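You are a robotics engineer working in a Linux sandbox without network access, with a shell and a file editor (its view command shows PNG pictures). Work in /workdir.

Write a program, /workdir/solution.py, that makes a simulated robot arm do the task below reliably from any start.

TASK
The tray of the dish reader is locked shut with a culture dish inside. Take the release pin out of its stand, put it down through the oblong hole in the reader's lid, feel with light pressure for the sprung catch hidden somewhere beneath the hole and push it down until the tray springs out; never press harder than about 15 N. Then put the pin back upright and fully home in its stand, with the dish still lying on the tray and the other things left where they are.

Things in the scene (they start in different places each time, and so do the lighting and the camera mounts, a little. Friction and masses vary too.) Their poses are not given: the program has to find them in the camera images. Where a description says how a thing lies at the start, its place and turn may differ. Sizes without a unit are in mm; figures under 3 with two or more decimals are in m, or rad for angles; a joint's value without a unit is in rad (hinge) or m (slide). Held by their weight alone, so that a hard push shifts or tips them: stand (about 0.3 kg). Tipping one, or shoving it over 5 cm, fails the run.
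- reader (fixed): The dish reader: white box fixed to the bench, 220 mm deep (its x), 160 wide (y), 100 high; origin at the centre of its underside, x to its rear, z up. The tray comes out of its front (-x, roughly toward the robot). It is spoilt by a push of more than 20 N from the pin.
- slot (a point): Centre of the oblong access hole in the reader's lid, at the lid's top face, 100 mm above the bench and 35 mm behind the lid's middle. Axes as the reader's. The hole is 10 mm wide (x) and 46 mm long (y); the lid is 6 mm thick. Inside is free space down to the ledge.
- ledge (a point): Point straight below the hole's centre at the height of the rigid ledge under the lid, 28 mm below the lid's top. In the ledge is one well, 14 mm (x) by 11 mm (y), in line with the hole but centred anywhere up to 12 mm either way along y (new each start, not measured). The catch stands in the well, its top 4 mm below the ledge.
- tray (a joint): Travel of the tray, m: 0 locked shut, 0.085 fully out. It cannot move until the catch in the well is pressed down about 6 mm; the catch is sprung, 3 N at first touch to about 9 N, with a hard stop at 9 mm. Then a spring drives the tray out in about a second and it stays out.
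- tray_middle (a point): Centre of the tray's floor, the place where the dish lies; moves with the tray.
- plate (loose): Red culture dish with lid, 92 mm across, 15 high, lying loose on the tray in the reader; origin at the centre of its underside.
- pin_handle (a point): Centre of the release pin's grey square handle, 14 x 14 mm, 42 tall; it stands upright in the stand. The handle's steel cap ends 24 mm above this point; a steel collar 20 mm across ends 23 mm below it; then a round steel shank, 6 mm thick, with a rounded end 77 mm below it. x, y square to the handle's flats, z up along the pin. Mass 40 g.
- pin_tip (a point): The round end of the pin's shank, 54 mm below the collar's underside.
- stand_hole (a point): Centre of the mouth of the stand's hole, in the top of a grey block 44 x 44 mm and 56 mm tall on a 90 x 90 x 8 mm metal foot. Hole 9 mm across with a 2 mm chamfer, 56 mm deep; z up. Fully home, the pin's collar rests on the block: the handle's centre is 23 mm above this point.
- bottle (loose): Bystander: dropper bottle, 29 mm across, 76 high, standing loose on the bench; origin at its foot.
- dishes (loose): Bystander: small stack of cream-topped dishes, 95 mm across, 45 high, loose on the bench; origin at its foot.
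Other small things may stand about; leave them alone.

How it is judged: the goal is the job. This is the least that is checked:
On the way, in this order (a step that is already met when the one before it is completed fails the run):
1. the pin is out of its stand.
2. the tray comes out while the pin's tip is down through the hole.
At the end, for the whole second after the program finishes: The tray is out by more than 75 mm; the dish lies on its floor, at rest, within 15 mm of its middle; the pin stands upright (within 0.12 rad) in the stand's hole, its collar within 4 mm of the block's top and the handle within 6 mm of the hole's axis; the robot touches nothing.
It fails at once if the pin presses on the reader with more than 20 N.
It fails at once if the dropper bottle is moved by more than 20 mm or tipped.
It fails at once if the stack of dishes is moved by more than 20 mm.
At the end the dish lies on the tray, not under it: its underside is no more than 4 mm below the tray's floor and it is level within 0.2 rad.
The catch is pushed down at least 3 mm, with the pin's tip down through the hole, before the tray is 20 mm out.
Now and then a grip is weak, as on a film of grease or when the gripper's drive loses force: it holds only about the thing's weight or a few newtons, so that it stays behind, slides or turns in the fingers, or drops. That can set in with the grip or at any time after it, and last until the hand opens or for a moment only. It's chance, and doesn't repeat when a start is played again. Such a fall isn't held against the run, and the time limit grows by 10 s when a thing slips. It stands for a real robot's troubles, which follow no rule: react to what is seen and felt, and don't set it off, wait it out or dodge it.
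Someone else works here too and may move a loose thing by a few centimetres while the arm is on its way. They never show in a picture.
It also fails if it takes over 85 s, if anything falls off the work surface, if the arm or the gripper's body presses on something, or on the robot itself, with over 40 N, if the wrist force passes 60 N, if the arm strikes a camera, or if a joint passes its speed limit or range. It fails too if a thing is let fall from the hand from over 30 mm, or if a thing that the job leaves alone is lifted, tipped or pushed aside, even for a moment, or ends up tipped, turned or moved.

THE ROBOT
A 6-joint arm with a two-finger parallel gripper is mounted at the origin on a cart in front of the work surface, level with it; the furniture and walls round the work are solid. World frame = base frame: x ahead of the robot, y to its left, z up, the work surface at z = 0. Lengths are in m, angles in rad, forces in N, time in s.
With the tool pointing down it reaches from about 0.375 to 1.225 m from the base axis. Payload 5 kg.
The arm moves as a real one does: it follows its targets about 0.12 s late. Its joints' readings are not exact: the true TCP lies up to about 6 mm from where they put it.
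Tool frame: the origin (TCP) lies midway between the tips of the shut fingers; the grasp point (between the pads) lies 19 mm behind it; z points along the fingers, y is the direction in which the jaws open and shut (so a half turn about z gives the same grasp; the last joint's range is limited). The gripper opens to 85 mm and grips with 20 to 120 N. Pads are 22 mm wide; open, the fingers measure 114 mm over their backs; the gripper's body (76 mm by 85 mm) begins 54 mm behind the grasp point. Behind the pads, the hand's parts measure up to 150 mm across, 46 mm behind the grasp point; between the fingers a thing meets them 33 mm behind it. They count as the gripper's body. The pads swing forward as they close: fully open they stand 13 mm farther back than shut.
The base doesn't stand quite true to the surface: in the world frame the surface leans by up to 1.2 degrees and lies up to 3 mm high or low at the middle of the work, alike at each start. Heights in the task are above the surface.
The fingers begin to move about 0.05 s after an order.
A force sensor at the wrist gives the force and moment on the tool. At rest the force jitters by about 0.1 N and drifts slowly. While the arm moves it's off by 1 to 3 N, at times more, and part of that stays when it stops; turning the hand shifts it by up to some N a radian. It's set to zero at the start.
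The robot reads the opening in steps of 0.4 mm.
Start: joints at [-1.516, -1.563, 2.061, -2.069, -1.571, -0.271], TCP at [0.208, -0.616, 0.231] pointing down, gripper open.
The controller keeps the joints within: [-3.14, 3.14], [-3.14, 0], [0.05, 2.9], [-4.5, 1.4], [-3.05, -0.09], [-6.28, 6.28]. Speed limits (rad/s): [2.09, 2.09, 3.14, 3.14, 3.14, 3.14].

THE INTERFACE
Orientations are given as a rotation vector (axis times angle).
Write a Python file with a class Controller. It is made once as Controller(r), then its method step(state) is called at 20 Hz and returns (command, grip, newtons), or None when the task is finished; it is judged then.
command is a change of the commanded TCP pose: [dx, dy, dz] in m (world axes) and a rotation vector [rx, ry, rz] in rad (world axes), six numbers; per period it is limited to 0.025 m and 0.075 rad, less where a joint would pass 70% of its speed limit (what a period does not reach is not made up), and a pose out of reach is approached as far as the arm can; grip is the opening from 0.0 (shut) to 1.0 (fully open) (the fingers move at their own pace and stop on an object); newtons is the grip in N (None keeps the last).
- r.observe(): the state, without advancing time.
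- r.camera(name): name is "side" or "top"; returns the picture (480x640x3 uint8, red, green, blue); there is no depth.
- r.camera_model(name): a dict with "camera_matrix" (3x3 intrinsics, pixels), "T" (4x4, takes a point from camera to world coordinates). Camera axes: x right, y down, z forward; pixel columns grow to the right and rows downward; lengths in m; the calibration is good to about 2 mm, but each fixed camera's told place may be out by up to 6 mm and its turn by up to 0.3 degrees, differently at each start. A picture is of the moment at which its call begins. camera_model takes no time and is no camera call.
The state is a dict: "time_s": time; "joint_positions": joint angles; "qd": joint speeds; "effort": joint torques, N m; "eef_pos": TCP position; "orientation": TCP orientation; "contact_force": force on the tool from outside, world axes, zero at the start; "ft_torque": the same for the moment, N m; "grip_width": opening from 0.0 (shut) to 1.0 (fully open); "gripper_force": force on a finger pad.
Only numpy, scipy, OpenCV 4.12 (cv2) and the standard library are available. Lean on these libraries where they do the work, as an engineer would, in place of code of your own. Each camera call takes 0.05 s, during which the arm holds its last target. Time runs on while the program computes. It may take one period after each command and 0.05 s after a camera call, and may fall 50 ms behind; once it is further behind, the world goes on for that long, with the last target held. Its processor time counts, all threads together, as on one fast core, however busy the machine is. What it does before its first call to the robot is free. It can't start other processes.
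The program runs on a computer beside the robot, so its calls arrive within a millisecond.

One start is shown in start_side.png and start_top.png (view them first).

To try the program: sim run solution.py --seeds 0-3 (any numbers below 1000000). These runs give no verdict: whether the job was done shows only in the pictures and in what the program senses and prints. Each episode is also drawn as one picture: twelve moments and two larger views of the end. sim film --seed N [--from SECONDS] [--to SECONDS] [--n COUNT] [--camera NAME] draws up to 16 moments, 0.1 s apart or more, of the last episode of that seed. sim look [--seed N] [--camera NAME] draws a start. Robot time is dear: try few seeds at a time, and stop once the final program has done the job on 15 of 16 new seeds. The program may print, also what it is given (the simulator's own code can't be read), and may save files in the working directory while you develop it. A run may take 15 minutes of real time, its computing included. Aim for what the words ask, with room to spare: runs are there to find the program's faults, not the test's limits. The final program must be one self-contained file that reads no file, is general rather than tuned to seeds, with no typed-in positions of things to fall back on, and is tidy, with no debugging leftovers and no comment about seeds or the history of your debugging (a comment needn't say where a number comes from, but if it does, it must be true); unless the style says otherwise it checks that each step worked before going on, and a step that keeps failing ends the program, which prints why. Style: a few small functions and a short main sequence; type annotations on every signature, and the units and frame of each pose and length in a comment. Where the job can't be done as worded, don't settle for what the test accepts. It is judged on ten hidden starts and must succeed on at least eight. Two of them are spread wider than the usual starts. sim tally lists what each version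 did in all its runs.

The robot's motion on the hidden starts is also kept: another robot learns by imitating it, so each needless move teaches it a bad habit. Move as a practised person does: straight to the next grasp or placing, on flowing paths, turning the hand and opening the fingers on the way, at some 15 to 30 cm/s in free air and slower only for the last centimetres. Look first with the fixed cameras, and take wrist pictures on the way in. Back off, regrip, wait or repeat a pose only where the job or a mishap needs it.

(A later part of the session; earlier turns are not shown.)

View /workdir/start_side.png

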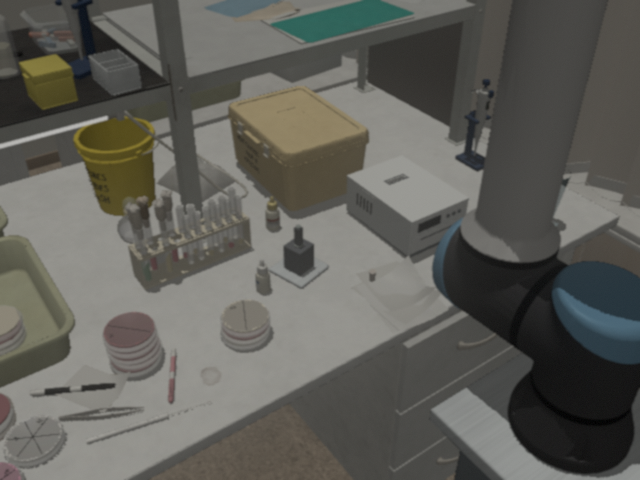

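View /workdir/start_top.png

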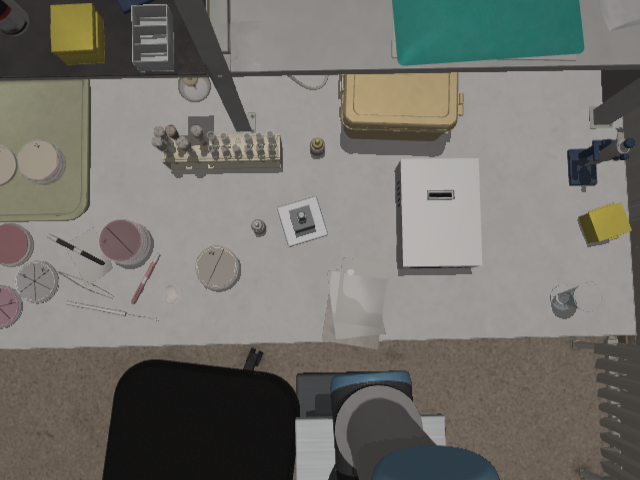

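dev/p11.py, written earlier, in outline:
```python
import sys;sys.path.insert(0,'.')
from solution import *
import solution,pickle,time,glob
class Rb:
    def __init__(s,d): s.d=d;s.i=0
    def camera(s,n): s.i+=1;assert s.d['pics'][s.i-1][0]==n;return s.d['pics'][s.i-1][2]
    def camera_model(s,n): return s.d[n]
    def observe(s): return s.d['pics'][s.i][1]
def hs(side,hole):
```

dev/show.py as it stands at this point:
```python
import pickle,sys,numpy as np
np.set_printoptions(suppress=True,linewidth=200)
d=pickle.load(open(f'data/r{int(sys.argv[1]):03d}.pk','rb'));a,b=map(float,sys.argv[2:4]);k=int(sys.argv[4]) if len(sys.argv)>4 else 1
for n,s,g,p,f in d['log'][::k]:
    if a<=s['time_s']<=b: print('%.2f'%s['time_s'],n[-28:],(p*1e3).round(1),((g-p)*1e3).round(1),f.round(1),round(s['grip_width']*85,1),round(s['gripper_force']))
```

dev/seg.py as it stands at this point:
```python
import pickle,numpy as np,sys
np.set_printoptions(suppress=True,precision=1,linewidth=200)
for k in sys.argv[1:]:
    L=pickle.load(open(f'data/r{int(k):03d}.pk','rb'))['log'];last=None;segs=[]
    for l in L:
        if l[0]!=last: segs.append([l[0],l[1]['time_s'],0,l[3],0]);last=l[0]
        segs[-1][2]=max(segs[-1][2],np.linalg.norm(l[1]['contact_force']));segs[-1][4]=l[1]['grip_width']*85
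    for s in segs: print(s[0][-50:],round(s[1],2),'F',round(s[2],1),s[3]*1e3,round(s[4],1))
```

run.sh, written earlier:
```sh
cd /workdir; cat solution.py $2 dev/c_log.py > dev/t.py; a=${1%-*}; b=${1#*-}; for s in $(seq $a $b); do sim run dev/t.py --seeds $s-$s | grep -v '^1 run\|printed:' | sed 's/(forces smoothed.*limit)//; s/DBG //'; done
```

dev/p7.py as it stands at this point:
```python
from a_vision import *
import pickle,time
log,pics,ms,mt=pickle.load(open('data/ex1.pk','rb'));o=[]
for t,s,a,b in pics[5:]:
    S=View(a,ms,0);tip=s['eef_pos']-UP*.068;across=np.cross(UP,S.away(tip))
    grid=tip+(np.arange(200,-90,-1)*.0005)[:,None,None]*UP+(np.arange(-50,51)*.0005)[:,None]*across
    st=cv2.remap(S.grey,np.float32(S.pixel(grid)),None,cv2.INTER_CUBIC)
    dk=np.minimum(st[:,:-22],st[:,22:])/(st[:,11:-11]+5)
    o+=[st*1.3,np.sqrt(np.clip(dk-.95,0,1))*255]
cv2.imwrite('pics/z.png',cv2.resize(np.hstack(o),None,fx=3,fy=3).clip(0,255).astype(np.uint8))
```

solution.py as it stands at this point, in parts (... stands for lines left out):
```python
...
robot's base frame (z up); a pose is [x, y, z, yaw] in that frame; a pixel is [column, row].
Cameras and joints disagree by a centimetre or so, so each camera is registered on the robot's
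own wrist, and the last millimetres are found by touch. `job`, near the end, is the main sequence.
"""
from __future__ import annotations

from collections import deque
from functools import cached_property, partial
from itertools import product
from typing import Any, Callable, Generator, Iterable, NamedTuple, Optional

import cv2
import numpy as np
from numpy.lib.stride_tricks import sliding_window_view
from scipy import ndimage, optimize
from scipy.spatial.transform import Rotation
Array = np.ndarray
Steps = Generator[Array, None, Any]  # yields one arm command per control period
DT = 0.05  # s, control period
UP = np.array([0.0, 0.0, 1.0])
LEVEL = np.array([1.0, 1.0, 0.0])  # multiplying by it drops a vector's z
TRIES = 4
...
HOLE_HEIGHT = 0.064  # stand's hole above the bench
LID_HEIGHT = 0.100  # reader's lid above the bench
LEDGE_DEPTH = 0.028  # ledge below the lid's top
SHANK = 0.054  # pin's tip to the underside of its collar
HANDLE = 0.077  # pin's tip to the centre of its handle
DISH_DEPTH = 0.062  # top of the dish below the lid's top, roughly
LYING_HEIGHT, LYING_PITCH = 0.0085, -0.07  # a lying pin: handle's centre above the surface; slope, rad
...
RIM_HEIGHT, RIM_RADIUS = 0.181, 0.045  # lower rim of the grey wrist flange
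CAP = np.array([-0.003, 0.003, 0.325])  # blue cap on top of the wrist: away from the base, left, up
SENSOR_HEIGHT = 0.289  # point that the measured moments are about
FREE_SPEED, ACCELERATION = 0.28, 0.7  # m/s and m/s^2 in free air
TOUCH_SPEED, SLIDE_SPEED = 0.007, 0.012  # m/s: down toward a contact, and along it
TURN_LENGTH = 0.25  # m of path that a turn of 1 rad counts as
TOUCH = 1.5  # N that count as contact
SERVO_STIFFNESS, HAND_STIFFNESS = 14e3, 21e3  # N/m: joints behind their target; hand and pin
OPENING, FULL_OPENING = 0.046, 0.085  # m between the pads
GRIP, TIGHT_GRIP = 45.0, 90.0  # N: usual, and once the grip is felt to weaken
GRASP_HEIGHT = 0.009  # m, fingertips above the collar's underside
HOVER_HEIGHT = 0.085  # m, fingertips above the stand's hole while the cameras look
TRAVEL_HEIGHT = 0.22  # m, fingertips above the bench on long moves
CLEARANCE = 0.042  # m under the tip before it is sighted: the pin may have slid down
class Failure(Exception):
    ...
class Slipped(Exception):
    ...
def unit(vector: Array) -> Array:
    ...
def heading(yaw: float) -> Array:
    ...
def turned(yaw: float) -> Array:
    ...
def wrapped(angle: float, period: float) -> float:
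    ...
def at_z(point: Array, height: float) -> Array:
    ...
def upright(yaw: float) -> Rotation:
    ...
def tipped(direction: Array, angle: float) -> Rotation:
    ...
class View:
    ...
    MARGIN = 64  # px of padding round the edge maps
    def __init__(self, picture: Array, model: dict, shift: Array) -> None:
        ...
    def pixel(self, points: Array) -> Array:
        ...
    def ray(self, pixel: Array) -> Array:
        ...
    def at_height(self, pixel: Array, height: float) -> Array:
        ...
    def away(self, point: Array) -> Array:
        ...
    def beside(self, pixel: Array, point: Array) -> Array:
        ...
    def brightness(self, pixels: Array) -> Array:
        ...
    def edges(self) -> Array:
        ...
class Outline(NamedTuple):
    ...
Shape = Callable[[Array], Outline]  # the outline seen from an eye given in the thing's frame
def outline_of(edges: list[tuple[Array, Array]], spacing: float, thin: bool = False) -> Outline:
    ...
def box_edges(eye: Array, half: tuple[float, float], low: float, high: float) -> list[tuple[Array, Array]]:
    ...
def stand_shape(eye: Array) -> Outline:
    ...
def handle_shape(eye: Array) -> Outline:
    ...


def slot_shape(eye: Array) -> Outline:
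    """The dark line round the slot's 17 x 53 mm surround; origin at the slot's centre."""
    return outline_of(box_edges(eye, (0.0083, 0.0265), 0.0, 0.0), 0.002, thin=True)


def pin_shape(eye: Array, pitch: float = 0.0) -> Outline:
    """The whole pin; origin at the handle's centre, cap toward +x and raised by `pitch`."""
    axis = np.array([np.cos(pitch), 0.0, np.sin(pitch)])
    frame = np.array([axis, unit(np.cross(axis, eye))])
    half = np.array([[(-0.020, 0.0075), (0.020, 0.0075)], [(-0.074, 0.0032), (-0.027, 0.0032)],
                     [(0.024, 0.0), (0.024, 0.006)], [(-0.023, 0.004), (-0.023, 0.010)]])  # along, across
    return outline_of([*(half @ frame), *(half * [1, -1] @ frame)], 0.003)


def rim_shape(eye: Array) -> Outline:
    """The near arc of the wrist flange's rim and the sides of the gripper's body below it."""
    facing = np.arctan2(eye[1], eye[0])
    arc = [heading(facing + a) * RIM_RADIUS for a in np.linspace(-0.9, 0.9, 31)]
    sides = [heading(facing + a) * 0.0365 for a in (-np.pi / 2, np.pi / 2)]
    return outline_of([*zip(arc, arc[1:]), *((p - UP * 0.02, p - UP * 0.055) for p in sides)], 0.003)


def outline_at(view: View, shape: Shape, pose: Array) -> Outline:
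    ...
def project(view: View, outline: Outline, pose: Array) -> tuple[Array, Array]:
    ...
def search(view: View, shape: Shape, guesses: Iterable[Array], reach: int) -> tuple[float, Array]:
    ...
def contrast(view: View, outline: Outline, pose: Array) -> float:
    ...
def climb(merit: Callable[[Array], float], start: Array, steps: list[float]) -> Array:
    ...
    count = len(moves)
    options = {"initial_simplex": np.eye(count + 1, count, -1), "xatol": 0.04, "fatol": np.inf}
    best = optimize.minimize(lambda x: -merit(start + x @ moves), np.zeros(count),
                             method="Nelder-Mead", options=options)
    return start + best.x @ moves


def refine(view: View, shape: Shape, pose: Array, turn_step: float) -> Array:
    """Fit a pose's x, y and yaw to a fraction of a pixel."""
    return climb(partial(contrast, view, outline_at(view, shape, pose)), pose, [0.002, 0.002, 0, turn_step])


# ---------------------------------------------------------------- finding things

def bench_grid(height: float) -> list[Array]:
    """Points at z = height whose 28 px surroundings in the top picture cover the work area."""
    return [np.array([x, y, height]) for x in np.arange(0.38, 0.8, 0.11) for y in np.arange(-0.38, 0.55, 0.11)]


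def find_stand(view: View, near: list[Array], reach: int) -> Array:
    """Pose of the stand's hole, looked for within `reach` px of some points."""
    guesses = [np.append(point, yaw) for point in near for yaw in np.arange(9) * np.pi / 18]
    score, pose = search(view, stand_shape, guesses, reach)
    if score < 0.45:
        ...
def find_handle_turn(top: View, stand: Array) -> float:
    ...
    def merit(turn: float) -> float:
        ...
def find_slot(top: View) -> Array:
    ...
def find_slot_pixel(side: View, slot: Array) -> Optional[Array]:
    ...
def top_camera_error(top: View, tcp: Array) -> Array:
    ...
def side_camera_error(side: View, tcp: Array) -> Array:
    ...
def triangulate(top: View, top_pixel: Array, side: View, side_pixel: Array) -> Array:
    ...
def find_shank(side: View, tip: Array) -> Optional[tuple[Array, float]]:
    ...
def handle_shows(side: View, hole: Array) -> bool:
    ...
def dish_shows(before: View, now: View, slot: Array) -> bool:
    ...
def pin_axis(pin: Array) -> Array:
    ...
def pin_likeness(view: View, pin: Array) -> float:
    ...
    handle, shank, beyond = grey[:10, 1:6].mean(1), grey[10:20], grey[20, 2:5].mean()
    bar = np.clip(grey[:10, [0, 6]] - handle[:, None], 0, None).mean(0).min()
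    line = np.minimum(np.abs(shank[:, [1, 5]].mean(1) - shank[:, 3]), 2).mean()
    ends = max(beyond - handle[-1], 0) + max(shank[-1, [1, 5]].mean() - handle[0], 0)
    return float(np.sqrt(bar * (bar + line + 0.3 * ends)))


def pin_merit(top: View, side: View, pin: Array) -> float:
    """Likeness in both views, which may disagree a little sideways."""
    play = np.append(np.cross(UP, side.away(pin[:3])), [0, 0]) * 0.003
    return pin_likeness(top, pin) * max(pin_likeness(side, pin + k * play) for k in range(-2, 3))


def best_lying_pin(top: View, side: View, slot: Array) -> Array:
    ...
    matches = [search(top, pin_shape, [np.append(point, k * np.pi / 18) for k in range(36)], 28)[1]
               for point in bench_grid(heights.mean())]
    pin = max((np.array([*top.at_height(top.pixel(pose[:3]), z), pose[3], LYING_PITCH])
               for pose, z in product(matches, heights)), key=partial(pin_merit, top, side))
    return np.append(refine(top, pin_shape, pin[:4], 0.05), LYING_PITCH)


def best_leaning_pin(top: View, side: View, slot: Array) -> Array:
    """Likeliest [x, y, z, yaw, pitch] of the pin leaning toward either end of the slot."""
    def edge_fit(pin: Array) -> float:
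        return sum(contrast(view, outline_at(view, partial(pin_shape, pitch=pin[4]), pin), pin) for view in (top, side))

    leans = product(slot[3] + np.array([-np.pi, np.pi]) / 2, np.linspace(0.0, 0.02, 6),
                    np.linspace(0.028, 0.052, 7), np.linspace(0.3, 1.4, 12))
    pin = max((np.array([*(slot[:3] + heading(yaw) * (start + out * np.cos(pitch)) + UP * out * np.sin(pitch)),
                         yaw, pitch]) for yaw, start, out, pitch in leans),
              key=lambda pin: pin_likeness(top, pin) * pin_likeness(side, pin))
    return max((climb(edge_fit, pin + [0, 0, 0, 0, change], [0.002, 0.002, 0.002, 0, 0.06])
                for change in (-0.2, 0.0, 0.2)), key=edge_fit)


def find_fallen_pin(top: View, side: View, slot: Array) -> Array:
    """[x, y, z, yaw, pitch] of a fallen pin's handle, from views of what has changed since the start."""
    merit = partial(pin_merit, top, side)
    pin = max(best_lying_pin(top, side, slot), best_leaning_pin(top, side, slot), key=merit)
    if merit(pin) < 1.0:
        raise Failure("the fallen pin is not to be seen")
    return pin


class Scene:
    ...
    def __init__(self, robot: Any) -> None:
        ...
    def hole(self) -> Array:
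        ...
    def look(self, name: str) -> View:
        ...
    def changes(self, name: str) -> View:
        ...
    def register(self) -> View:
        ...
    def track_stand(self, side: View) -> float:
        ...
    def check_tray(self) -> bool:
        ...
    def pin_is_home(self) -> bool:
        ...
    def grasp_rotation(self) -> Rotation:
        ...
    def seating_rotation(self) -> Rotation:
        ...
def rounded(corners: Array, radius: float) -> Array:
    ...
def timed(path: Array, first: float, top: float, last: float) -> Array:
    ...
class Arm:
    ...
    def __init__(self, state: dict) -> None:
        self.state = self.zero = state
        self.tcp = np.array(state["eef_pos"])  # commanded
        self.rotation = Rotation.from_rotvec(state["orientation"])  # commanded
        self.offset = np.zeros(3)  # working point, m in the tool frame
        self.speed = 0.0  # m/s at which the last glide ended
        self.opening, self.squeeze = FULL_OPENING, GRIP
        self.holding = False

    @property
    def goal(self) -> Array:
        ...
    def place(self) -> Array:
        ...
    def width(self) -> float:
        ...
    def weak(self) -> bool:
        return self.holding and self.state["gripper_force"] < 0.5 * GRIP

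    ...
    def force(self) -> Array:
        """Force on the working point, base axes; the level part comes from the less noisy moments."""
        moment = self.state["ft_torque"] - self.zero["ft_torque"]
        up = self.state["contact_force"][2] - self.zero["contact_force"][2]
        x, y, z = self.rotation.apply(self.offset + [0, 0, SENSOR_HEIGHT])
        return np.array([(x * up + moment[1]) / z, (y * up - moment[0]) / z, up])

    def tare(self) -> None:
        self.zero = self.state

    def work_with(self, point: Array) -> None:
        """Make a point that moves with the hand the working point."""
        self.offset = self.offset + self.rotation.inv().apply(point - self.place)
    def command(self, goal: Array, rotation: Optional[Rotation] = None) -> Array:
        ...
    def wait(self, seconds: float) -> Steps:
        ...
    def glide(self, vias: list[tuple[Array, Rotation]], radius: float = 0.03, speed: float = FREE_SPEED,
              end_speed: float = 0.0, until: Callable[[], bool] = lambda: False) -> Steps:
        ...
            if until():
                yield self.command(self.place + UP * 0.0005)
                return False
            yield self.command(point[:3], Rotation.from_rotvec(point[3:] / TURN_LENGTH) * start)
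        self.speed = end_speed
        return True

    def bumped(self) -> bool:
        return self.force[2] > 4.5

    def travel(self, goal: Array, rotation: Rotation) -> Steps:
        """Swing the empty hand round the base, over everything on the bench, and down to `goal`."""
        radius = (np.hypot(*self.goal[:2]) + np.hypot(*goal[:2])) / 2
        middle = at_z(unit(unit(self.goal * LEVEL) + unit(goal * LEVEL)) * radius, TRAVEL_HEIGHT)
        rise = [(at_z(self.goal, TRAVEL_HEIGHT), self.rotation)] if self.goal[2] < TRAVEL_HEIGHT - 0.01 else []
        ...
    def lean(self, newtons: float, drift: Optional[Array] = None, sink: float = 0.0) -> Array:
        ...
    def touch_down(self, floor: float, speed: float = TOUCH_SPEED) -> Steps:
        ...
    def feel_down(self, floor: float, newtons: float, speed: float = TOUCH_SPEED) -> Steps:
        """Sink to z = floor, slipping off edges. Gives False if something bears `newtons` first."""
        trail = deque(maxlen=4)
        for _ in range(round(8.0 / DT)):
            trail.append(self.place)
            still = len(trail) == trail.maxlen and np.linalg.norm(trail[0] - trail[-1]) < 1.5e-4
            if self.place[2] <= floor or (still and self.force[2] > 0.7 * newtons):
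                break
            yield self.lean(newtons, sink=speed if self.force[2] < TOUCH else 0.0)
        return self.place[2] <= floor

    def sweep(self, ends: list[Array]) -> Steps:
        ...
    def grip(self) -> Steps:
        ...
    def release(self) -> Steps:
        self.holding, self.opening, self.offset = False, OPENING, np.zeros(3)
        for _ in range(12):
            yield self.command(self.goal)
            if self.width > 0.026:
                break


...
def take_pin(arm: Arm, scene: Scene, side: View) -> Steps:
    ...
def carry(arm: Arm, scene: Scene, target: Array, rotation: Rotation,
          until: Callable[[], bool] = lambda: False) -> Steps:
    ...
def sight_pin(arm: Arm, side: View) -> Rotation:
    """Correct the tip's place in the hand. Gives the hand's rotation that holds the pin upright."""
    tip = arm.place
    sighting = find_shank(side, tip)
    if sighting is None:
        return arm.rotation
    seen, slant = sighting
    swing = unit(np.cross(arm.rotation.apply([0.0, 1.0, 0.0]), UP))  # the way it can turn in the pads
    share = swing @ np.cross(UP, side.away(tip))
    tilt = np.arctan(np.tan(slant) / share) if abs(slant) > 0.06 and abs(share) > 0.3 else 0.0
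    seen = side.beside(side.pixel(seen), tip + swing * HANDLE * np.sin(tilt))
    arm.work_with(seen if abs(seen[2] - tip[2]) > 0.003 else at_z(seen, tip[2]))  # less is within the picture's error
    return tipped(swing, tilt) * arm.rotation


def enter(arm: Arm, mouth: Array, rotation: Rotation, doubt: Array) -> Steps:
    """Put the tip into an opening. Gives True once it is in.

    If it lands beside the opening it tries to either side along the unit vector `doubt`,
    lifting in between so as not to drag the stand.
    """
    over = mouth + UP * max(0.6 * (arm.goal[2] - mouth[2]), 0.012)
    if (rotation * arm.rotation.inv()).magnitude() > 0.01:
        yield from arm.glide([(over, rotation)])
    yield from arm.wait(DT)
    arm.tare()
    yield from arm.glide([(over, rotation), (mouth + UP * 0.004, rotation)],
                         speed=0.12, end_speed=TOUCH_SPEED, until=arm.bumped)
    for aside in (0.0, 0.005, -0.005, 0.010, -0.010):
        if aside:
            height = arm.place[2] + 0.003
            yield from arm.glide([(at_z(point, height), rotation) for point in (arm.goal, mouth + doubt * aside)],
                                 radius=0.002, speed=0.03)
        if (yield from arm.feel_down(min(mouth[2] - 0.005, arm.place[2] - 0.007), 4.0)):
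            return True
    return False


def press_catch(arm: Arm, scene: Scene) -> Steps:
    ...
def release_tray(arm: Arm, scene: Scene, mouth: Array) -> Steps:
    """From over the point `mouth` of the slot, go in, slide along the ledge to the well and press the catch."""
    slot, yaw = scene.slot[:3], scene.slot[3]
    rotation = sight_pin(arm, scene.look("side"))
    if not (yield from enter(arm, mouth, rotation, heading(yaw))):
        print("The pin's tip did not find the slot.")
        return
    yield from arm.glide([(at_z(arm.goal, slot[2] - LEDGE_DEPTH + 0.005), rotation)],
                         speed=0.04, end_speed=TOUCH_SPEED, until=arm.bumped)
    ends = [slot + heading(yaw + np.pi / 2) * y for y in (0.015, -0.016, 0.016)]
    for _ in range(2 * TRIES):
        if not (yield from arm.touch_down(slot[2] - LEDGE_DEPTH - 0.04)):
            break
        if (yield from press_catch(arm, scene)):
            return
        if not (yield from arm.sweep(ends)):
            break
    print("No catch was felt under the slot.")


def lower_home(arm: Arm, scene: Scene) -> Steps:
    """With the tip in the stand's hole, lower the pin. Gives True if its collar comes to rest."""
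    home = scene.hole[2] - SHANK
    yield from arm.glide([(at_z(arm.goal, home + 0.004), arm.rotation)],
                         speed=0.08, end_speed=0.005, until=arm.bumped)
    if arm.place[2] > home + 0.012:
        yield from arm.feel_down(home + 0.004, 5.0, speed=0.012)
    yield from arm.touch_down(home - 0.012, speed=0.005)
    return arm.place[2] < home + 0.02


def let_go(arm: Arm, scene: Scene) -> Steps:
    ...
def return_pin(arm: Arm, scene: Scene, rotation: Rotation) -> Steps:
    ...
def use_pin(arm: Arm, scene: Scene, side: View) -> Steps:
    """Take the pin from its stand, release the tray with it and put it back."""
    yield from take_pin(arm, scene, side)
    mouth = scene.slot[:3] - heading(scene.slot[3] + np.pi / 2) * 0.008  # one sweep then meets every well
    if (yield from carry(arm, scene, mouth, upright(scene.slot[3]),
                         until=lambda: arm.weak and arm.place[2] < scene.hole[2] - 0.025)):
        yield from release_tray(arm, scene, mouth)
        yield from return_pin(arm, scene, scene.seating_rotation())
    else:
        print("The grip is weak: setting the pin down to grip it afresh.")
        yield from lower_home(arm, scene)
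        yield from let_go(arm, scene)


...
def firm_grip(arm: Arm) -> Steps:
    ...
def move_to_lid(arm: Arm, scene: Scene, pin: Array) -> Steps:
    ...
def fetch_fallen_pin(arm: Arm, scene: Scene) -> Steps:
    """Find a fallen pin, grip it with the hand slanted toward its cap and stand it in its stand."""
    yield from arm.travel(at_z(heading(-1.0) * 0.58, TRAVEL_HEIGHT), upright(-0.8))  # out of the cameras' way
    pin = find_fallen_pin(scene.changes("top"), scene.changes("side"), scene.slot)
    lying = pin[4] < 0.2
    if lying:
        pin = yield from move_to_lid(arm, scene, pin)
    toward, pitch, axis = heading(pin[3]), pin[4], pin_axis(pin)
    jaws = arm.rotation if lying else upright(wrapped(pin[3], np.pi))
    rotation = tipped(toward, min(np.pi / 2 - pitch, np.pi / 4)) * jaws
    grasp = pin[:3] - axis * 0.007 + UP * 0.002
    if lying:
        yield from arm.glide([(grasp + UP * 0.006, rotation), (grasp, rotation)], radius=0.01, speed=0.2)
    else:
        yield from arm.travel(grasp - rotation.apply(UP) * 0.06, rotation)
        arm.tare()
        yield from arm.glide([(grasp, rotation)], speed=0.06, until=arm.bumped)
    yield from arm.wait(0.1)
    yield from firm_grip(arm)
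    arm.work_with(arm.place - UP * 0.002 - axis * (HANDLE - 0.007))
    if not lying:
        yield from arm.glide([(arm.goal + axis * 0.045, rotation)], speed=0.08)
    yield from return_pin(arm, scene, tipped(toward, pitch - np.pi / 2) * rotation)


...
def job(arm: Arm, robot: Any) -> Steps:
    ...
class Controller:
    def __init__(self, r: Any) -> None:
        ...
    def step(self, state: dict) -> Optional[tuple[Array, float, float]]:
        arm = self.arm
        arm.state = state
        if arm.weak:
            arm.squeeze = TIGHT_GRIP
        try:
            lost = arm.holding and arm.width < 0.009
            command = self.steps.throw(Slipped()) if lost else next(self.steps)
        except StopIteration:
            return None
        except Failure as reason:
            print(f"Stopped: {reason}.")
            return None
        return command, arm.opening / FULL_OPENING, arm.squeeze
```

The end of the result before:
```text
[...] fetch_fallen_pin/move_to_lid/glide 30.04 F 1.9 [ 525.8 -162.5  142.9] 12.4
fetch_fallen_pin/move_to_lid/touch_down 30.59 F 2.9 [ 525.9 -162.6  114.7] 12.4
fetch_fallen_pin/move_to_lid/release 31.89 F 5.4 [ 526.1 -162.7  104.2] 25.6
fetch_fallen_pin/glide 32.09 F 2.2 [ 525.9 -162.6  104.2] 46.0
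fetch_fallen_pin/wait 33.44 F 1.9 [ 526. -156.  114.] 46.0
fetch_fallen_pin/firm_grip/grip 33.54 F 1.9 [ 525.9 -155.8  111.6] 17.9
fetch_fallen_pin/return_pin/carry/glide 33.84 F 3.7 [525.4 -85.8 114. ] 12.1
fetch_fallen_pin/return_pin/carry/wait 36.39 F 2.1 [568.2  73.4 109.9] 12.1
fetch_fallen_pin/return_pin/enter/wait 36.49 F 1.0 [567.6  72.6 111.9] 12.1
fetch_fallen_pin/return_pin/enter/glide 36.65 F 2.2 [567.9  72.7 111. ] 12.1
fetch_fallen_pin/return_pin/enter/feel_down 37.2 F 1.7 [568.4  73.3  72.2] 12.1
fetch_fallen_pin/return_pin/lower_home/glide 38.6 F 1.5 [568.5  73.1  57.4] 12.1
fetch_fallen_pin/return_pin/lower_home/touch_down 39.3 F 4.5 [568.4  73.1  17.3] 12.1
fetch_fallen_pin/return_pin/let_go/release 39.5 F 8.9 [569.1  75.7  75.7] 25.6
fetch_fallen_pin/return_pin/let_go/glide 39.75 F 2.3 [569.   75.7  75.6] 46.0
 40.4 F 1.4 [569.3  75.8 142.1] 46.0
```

```bash
cd /workdir; cat > dev/p15.py <<'E'
from p11 import *
d,r,sc=load(19);P=d['pics'];o=[]
for i,(n,st,im) in enumerate(P):
    if n=='top' and st['eef_pos'][1]<-.4 and i>1:
        r.i=i;T,S=sc.changes('top'),sc.changes('side');a,b=best_lying_pin(T,S,sc.slot),best_leaning_pin(T,S,sc.slot)
        print(a,pin_merit(T,S,a),b,pin_merit(T,S,b),sc.slot)
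        for v,raw in((T,P[i][2]),(S,P[i+1][2])):
          for src in (raw,v.rgb):
            c=v.pixel(sc.slot[:3]-[0,.02,0]);im=cv2.resize(cv2.getRectSubPix(np.float32(src),(90,90),tuple(c)),None,fx=5,fy=5,interpolation=cv2.INTER_CUBIC)
            for pin,col in((a,(255,0,0)),(b,(0,255,0))):
                for u in v.pixel(pin[:3]+np.array([-.077,-.05,-.023,0,.024])[:,None]*pin_axis(pin)): cv2.circle(im,np.rint((u-c)*5+224.5).astype(int),2,col,-1)
            o.append(im[...,::-1])
cv2.imwrite('pics/z.png',np.vstack([np.hstack(o[:4]),np.hstack(o[4:])]).clip(0,255).astype(np.uint8))
E
python3 dev/p15.py; python3 dev/show.py 19 43.9 44.6
```

View /workdir/pics/z.png

View /workdir/pics/film_43_17.png

```text
[ 0.604 -0.196  0.109  3.102 -0.07 ] 1.4317592355328443 [ 0.63  -0.193  0.13   1.502  1.192] 0.0 [ 0.633 -0.205  0.101 -0.069]
[ 0.63  -0.252  0.109  4.683 -0.07 ] 1.658484684283394 [ 0.629 -0.25   0.124 -1.64   0.526] 4.922028200852367 [ 0.633 -0.205  0.101 -0.069]
43.90 rn_pin/lower_home/touch_down [515.7  95.3   1.3] [ 0.   0.  -0.8] [-0.1  0.4  1.1] 16.4 44
43.95 rn_pin/lower_home/touch_down [515.8  95.3   1.1] [ 0.   0.  -0.8] [-0.1  0.5  1.3] 16.4 44
44.00 rn_pin/lower_home/touch_down [515.7  95.3   0.8] [ 0.   0.  -0.8] [-0.1  0.5  1. ] 16.4 44
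44.05 rn_pin/lower_home/touch_down [515.7  95.4   0.6] [ 0.   0.  -0.8] [-0.1  0.5  1.1] 16.4 44
44.10 rn_pin/lower_home/touch_down [515.8  95.4   0.3] [ 0.   0.  -0.8] [-0.1  0.5  1.2] 16.4 44
44.15 rn_pin/lower_home/touch_down [515.7  95.4   0.1] [ 0.   0.  -0.8] [-0.1  0.5  0.9] 16.4 44
44.20 rn_pin/lower_home/touch_down [515.7  95.4  -0.2] [ 0.   0.1 -0.8] [-0.1  0.5  1.1] 16.4 44
44.25 rn_pin/lower_home/touch_down [515.7  95.5  -0.4] [ 0.   0.  -0.8] [-0.1  0.5  0.9] 16.4 44
44.30 rn_pin/lower_home/touch_down [515.7  95.5  -0.7] [ 0.   0.  -0.8] [-0.1  0.5  1. ] 16.4 44
44.35 rn_pin/lower_home/touch_down [515.7  95.5  -0.9] [ 0.   0.1 -0.2] [-0.3  0.5  2.7] 16.4 44
44.40 in/return_pin/let_go/release [514.5  93.8  81.3] [-0.2  0.1 -0.1] [-1.2  0.8  5.9] 16.4 44
44.50 in/return_pin/let_go/release [514.5  93.8  81.3] [-0.2  0.  -0.1] [-0.8  0.5  4.5] 16.4 44
44.55 in/return_pin/let_go/release [514.3  93.8  81.2] [-0. -0. -0.] [0.1 0.3 0.9] 22.3 0
44.60 _pin/return_pin/let_go/glide [514.3  93.8  81.2] [-0.  -0.   0.7] [0.1 0.2 1. ] 29.6 0
```

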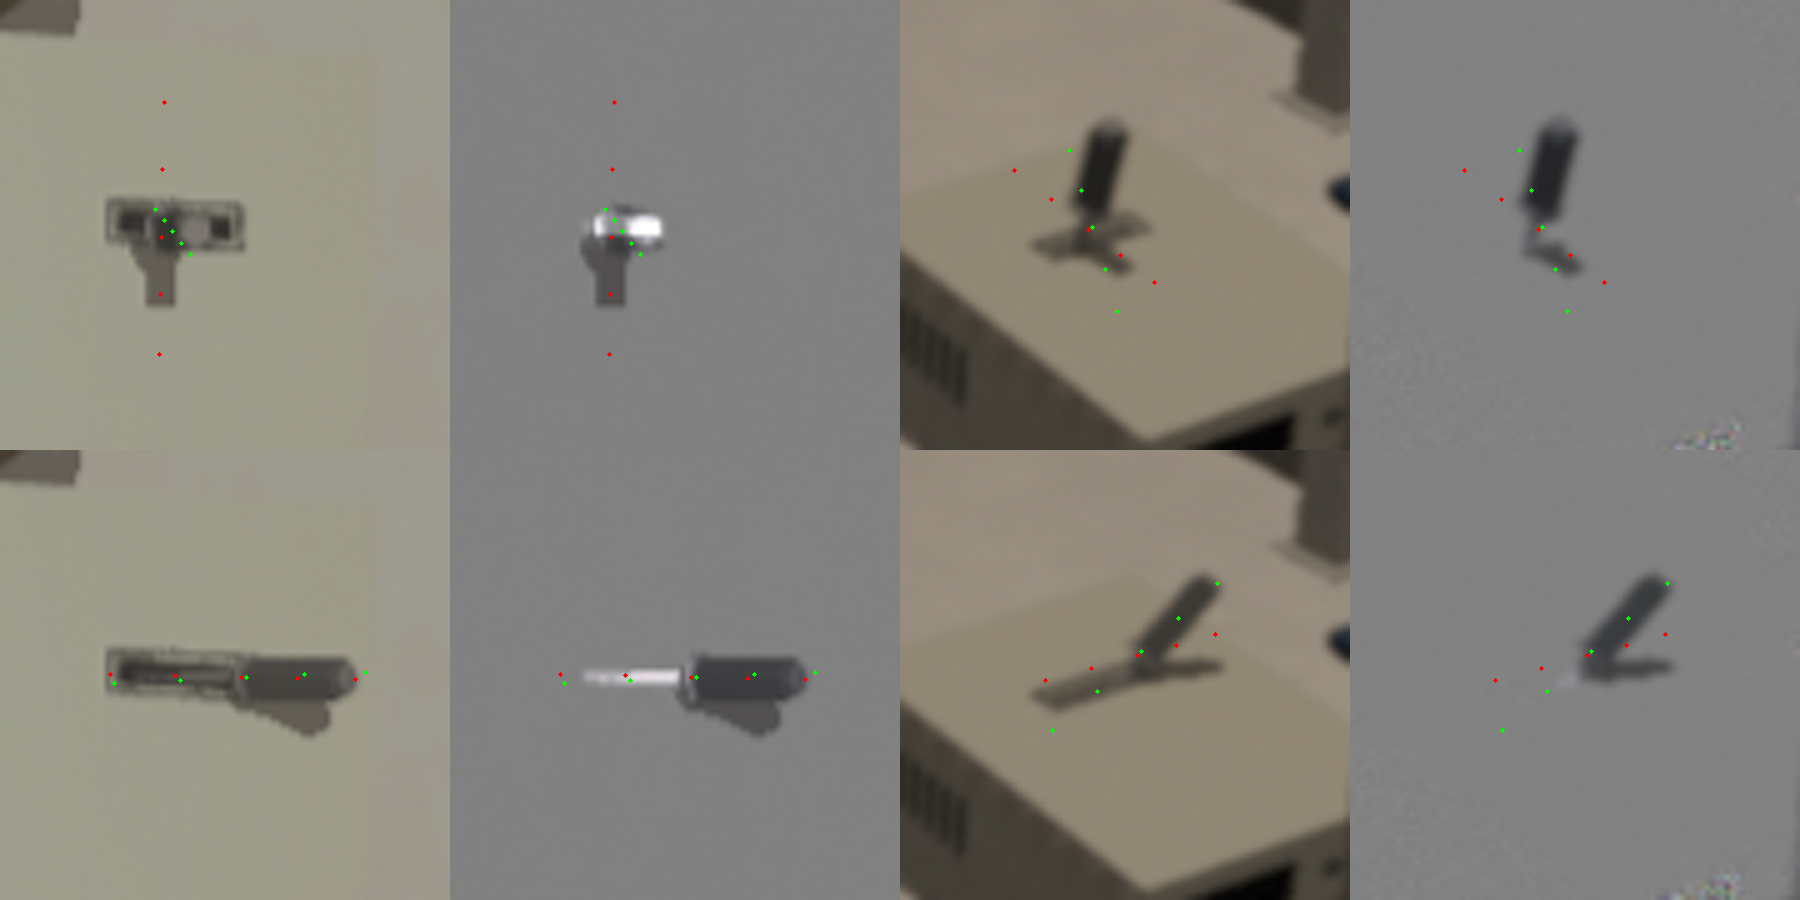

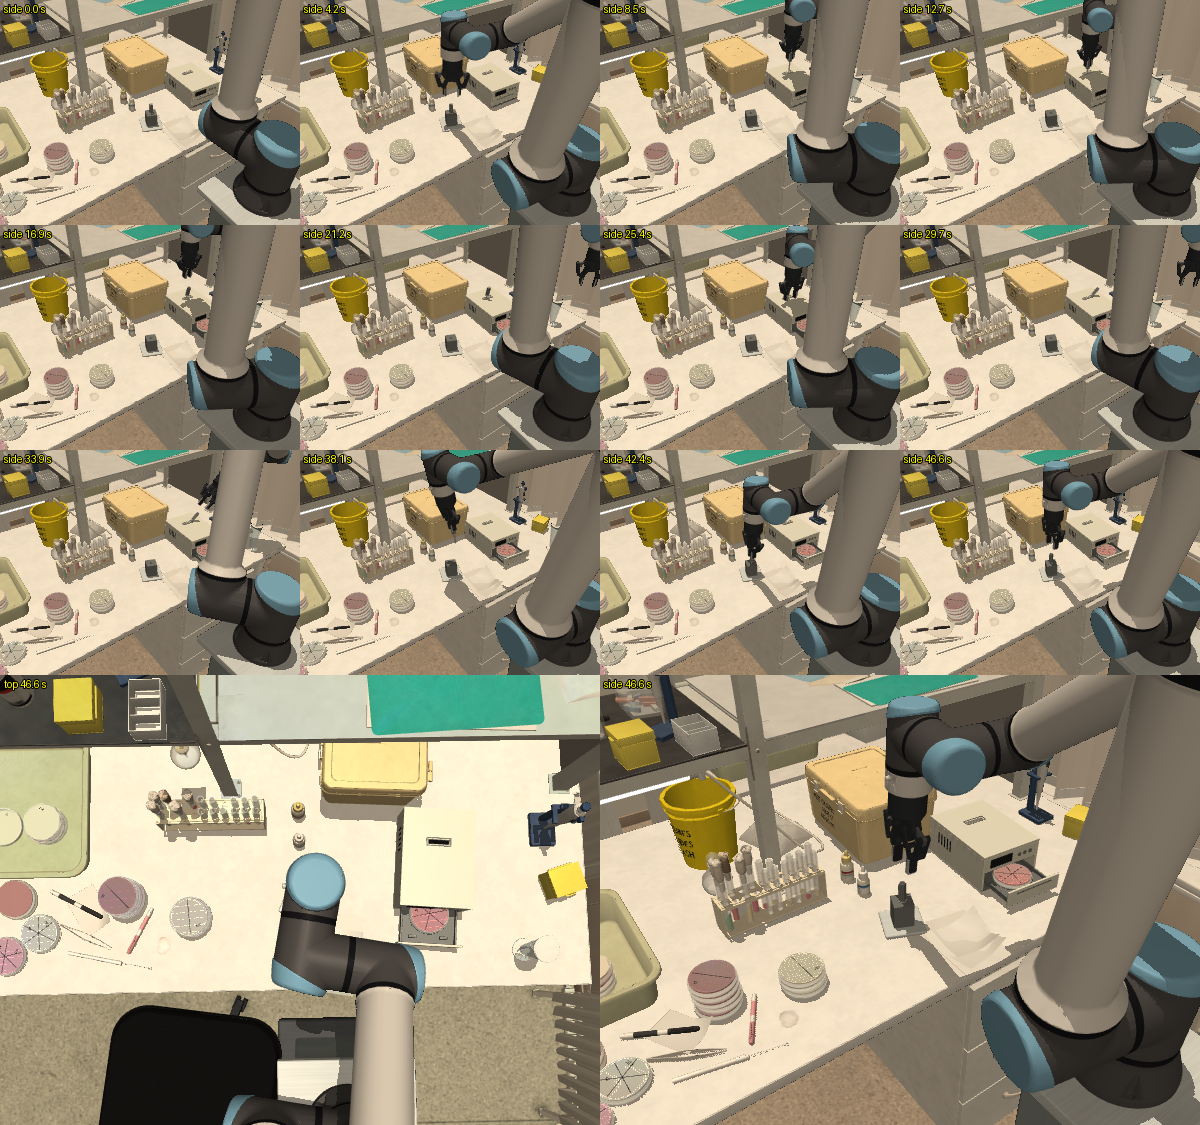

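```bash
cd /workdir; python3 - <<'E'
s=open('solution.py').read()
a=s.index("def best_leaning_pin");b=s.index("def find_fallen_pin")
s=s[:a]+'''def pin_in_slot(slot: Array, rest: Array) -> Array:
    """[x, y, z, yaw, pitch] of a pin that rests in the slot on its tip or its collar.

    `rest` is where it crosses the lid (m along the slot) and its lean along and across the slot (rad).
    """
    crossing, along, across = rest
    axis = turned(slot[3]) @ unit(np.array([np.tan(across), np.tan(along), 1.0]))
    pitch = np.arcsin(axis[2])
    out = max(HANDLE - 0.003 - 0.027 / axis[2], HANDLE - SHANK + 0.010 / np.tan(pitch))  # handle's centre
    centre = slot[:3] + heading(slot[3] + np.pi / 2) * crossing + axis * out
    return np.array([*centre, np.arctan2(axis[1], axis[0]), pitch])


def best_leaning_pin(top: View, side: View, slot: Array) -> tuple[float, Array]:
    """Score and likeliest [x, y, z, yaw, pitch] of the pin standing or leaning in the slot."""
    def merit(rest: Array) -> float:
        pin = pin_in_slot(slot, rest)
        return pin_likeness(side, pin) * (2.0 + 0.3 * pin_likeness(top, pin))  # from above it may show end on

    rests = product(np.linspace(-0.02, 0.02, 14), np.linspace(-1.25, 1.25, 36), (-0.18, 0.0, 0.18))
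    rest = max(rests, key=merit)
    return merit(rest), pin_in_slot(slot, rest)


'''+s[b:]
open('solution.py','w').write(s)
s=open('dev/p15.py').read()
s=s.replace("d,r,sc=load(19);P=d['pics'];o=[]\nfor i,(n,st,im) in enumerate(P):","o=[]\nfor k in(19,12,13,16):\n  d,r,sc=load(k);P=d['pics']\n  for i,(n,st,im) in enumerate(P):")
s=s.replace("a,b=best_lying_pin(T,S,sc.slot),best","a,(m,b)=best_lying_pin(T,S,sc.slot),best").replace("pin_merit(T,S,b)","m").replace("(raw,v.rgb)","(v.rgb,)").replace("np.hstack(o[:4]),np.hstack(o[4:])","np.hstack(o[:4]),np.hstack(o[4:8])")
open('dev/p15.py','w').write(s)
E
python3 dev/p15.py
```

View /workdir/pics/z.png

```text
[ 0.604 -0.196  0.109  3.102 -0.07 ] 1.4317592355328443 [ 0.625 -0.198  0.146  2.878  1.387] 8.485169410705566 [ 0.633 -0.205  0.101 -0.069]
[ 0.63  -0.252  0.109  4.683 -0.07 ] 1.658484684283394 [ 0.626 -0.246  0.127 -1.833  0.811] 7.164631219225009 [ 0.633 -0.205  0.101 -0.069]
[ 0.581 -0.205  0.108  4.556 -0.07 ] 1.5171256468511771 [ 0.576 -0.199  0.121 -1.992  0.673] 5.522296551026244 [ 0.59  -0.163  0.099 -0.276]
[ 0.554 -0.144  0.107  4.336 -0.07 ] 18.035554043347588 [ 0.604 -0.07   0.116  1.37   0.392] 0.3166643244639982 [ 0.598 -0.099  0.098 -0.201]
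[ 0.553 -0.237  0.108  4.172 -0.07 ] 10.613139253622649 [ 0.577 -0.186  0.135 -2.144  1.015] 0.6195096503515007 [ 0.59  -0.163  0.099 -0.276]
```

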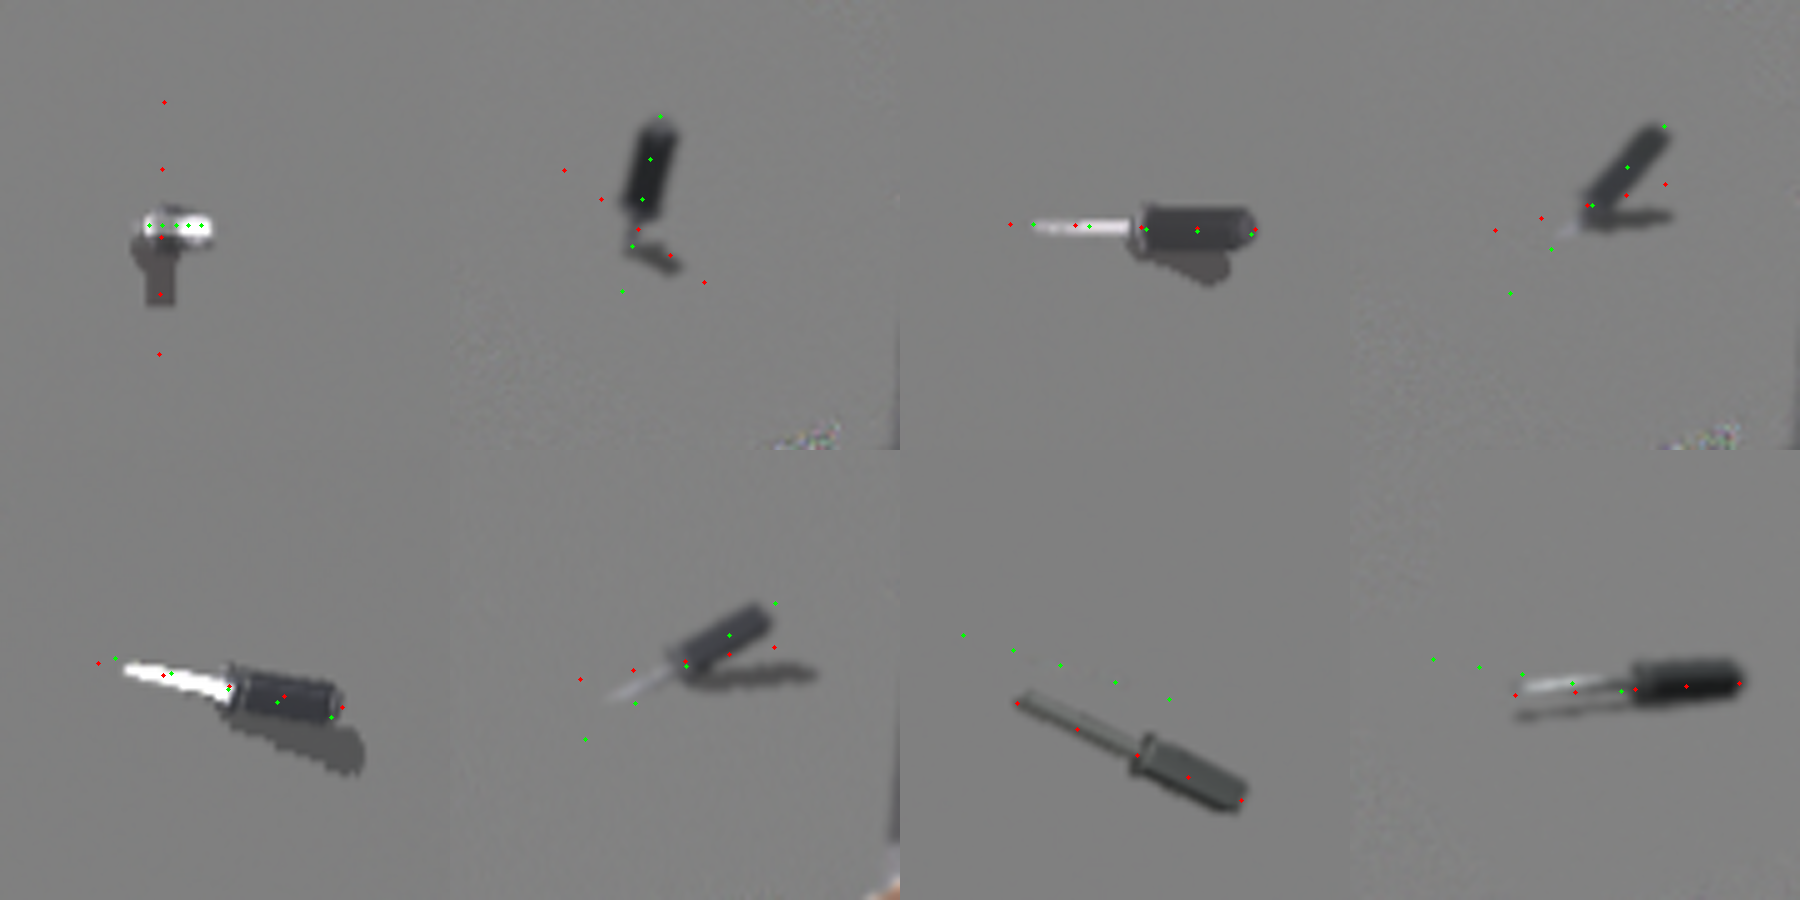

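```bash
cd /workdir; python3 - <<'E'
s=open('solution.py').read()
def rep(a,b,n=1):
    global s
    assert s.count(a)==n,(a,s.count(a)); s=s.replace(a,b)
a=s.index("def pin_merit");b=s.index("def pin_in_slot")
s=s[:a]+'''def best_lying_pin(top: View, side: View, slot: Array) -> tuple[float, Array]:
    """Score and likeliest [x, y, z, yaw, pitch] of the pin lying on the bench, the dish or the lid."""
    def merit(pin: Array) -> float:
        play = np.append(np.cross(UP, side.away(pin[:3])), [0, 0]) * 0.003  # the cameras disagree a little
        return pin_likeness(top, pin) * max(pin_likeness(side, pin + k * play) for k in range(-2, 3))

    heights = slot[2] + LYING_HEIGHT - np.array([LID_HEIGHT, DISH_DEPTH, 0.0])
    matches = [search(top, pin_shape, [np.append(point, k * np.pi / 18) for k in range(36)], 28)[1]
               for point in bench_grid(heights.mean())]
    pin = max((np.array([*top.at_height(top.pixel(pose[:3]), z), pose[3], LYING_PITCH])
               for pose, z in product(matches, heights)), key=merit)
    pin[:4] = refine(top, pin_shape, pin[:4], 0.05)
    return merit(pin), pin


'''+s[b:]
rep('''    merit = partial(pin_merit, top, side)
    pin = max(best_lying_pin(top, side, slot), best_leaning_pin(top, side, slot), key=merit)
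    if merit(pin) < 1.0:''','''    score, pin = max(best_lying_pin(top, side, slot), best_leaning_pin(top, side, slot), key=lambda match: match[0])
    if score < 2.0:''')
a=s.index("def pin_shape");b=s.index("def rim_shape")
s=s[:a]+'''def pin_shape(eye: Array) -> Outline:
    """The lying pin, alike from anywhere above; origin at the handle's centre, cap toward +x."""
    half = np.array([[(-0.020, 0.0075, 0), (0.020, 0.0075, 0)], [(-0.074, 0.0032, 0), (-0.027, 0.0032, 0)],
                     [(0.024, 0.0, 0), (0.024, 0.006, 0)], [(-0.023, 0.004, 0), (-0.023, 0.010, 0)]])
    return outline_of([*half, *(half * [1, -1, 1])], 0.003)


'''+s[b:]
a=s.index("def climb");b=s.index("# ---------------------------------------------------------------- finding")
s=s[:a]+'''def refine(view: View, shape: Shape, pose: Array, turn_step: float) -> Array:
    """Fit a pose's x, y and yaw to a fraction of a pixel; a `turn_step` (rad) of 0 keeps the yaw."""
    outline = outline_at(view, shape, pose)
    steps = [0.002, 0.002, 0.0, turn_step]
    moves = np.diag(steps)[np.nonzero(steps)]
    options = {"initial_simplex": np.eye(len(moves) + 1, len(moves), -1), "xatol": 0.04, "fatol": np.inf}
    best = optimize.minimize(lambda x: -contrast(view, outline, pose + x @ moves), np.zeros(len(moves)),
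                             method="Nelder-Mead", options=options)
    return pose + best.x @ moves


'''+s[b:]
rep("from functools import cached_property, partial","from functools import cached_property")
rep("upright(wrapped(pin[3], np.pi))","upright(scene.slot[3] - np.pi / 2)")
rep("        self.holding = False\n\n    @property","        self.holding = False\n        self.unsure = False  # the pin may have slid in the fingers since it was last sighted\n\n    @property")
rep('''        return self.holding and self.state["gripper_force"] < 0.5 * GRIP
''','''        return self.holding and self.state["gripper_force"] < 0.5 * self.squeeze
''')
rep('''    def tare(self)''','''    def sense(self, state: dict) -> None:
        """Take in the period's state, and squeeze harder if the grip has weakened."""
        was_weak, self.state = self.weak, state
        self.unsure = self.unsure or (was_weak and not self.weak)
        if self.weak and self.squeeze < TIGHT_GRIP:
            print(f"The grip has weakened at {state['time_s']:.1f} s.")
            self.squeeze = TIGHT_GRIP

    def tare(self)''')
rep('''        arm.state = state
        if arm.weak:
            arm.squeeze = TIGHT_GRIP
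''','''        arm.sense(state)
''')
rep('''    def bumped(self) -> bool:
        return self.force[2] > 4.5
''','''    def wary(self) -> bool:
        """Whether a descent should go on by touch only."""
        return self.unsure or self.force[2] > 4.5
''')
s=s.replace("arm.bumped","arm.wary")
rep("        self.holding, self.opening, self.offset = False, OPENING, np.zeros(3)\n","        self.holding = self.unsure = False\n        self.opening, self.offset = OPENING, np.zeros(3)\n")
rep("    seen, slant = sighting\n","    (seen, slant), arm.unsure = sighting, False\n")
rep('''    if (rotation * arm.rotation.inv()).magnitude() > 0.01:
        yield from arm.glide([(over, rotation)])
''','''    if arm.unsure or (rotation * arm.rotation.inv()).magnitude() > 0.01:
        yield from arm.glide([(at_z(mouth, arm.goal[2]), rotation)])
''')
rep("range(round(8.0 / DT))","range(round(10.0 / DT))")
rep("touch_down(home - 0.012","touch_down(home - 0.018")
rep('''        print("The grip is weak: setting the pin down to grip it afresh.")
''','''        print("Setting the pin down to grip it afresh.")
        arm.unsure = True
''')
open('solution.py','w').write(s)
E
python3 dev/p15.py
mk(){ (cat dev/drop.py; echo "WHEN=lambda n,p,a: $1"; echo "$2") > dev/d.py; }
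mk "'return_pin' in n and p[2]>.066" "WIDE=19"; bash dev/run.sh 21-21 dev/d.py
mk "'carry' in n and p[2]>.012" "WIDE=17.5;LONG=.2"; bash dev/run.sh 22-22 dev/d.py; python3 dev/seg.py 22 | tail -22;  python3 dev/seg.py 23 | head -14
```

```text
seed 21: ran (33.02 s, 1.17 s of it while the program computed)
  peaks : {'wrist_N': 10.97, 'joint_speed': 0.32}
    find_shank (array([-0.7, -0.7,  1. ]), 0.0)
    STAGED 16.0917 [ 0.633 -0.139  0.067]
    The grip has weakened at 16.2 s.
    The pin slipped from the fingers.
    find_fallen_pin [ 0.642 -0.14   0.14  -0.05   1.387]
    find_shank (array([-0.7, -0.7,  2. ]), 0.0)
    Done: the tray is out and the pin is home.
    {'travel': 2.4, 'take_pin': 1.9, 'carry': 3.3, 'release_tray': 11.3, 'return_pin': 10.9, 'let_go': 2.9, 'fetch_fallen_pin': 6.4, '': 1.6} log 22 minGripF 0.0
seed 21 drawn, picture: /workdir/pics/film_46_21.png
seed 22: ran (28.27 s, 0.42 s of it while the program computed)
  peaks : {'wrist_N': 10.38, 'joint_speed': 0.23}
    STAGED 6.1583 [0.548 0.185 0.017]
    The grip has weakened at 6.3 s.
    The pin slipped from the fingers.
    find_shank (array([-1.1, -1.1, -1.5]), 0.0)
    find_shank (array([ 0.7,  1.1, -6. ]), -0.03)
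    Done: the tray is out and the pin is home.
    {'travel': 2.6, 'take_pin': 1.7, 'carry': 2.7, 'let_go': 4.0, 'release_tray': 10.9, 'return_pin': 10.6, '': 1.7} log 23 minGripF 0.0
seed 22 drawn, picture: /workdir/pics/film_47_22.png
use_pin/release_tray/press_catch/feel_down 13.29 F 5.1 [ 633.7 -139.7   63.1] 14.2
use_pin/release_tray/press_catch 13.84 F 7.6 [ 633.6 -139.7   61.8] 14.2
use_pin/release_tray/press_catch/feel_down 14.69 F 11.3 [ 633.4 -139.7   56.5] 14.2
use_pin/release_tray/press_catch 15.69 F 11.3 [ 633.5 -139.8   53.7] 14.2
use_pin/return_pin/carry/glide 15.74 F 10.9 [ 633.5 -139.8   53.7] 13.2
let_go/release 16.69 F 2.9 [ 606.  -106.4  221.3] 21.2
let_go/glide 16.94 F 1.3 [588.5 -86.1 222.9] 46.0
fetch_fallen_pin/travel/glide 17.39 F 2.3 [588.4 -85.9 248.3] 46.0
fetch_fallen_pin/glide 23.22 F 1.2 [ 651.9 -140.6  199.6] 46.0
fetch_fallen_pin/wait 24.32 F 0.8 [ 641.8 -139.9  139.7] 46.0
fetch_fallen_pin/firm_grip/grip 24.42 F 0.7 [ 641.1 -139.8  136.3] 17.9
fetch_fallen_pin/glide 24.72 F 1.4 [ 628.3 -139.2   64.8] 13.2
fetch_fallen_pin/return_pin/carry/glide 25.42 F 3.3 [ 635.7 -139.7  104.5] 13.2
fetch_fallen_pin/return_pin/carry/wait 27.32 F 1.3 [471.6  49.7 107.7] 13.2
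fetch_fallen_pin/return_pin/enter/wait 27.42 F 0.9 [470.8  49.  103.3] 13.2
fetch_fallen_pin/return_pin/enter/glide 27.57 F 1.2 [471.   49.  102.4] 13.2
fetch_fallen_pin/return_pin/enter/feel_down 28.07 F 1.6 [470.8  50.2  70. ] 13.2
fetch_fallen_pin/return_pin/lower_home/glide 29.47 F 1.7 [471.   50.1  55.4] 13.2
fetch_fallen_pin/return_pin/lower_home/touch_down 30.17 F 1.9 [470.9  50.2  15.2] 13.2
fetch_fallen_pin/return_pin/let_go/release 30.87 F 6.4 [471.4  50.7  79.5] 19.0
fetch_fallen_pin/return_pin/let_go/glide 31.07 F 1.7 [471.3  50.7  79.5] 46.0
 31.72 F 1.6 [471.6  50.7 140.5] 46.0
travel/glide 0.0 F 2.6 [ 208.1 -615.8  231.3] 46.0
use_pin/take_pin/glide 4.54 F 1.7 [550.6 181.  154.7] 46.0
use_pin/take_pin/grip 5.51 F 0.7 [548.6 185.4  71.8] 17.9
use_pin/carry/glide 5.86 F 2.2 [548.9 185.4   3.8] 11.7
let_go/release 6.51 F 4.0 [549.2 185.2 159.5] 20.8
let_go/glide 6.76 F 1.5 [549.3 183.5 187. ] 46.0
use_pin/take_pin/glide 7.21 F 1.7 [549.2 183.5 212.5] 46.0
use_pin/take_pin/grip 8.66 F 1.4 [548.6 185.4  72. ] 17.9
use_pin/carry/glide 9.01 F 2.7 [548.9 185.4   3.8] 13.2
use_pin/carry/wait 11.61 F 1.4 [ 607.  -203.6  142.1] 13.2
use_pin/release_tray/enter/wait 11.71 F 1.0 [ 605.9 -204.7  138. ] 13.2
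use_pin/release_tray/enter/glide 11.81 F 1.4 [ 606.  -204.8  137.2] 13.2
use_pin/release_tray/enter/feel_down 12.31 F 1.5 [ 607.  -203.7  104.7] 13.2
use_pin/release_tray/glide 13.71 F 0.7 [ 607.1 -203.8   90.1] 13.2
Traceback (most recent call last):
  File "/workdir/dev/p15.py", line 8, in <module>
    print(a,pin_merit(T,S,a),b,m,sc.slot)
            ^^^^^^^^^
NameError: name 'pin_merit' is not defined
```

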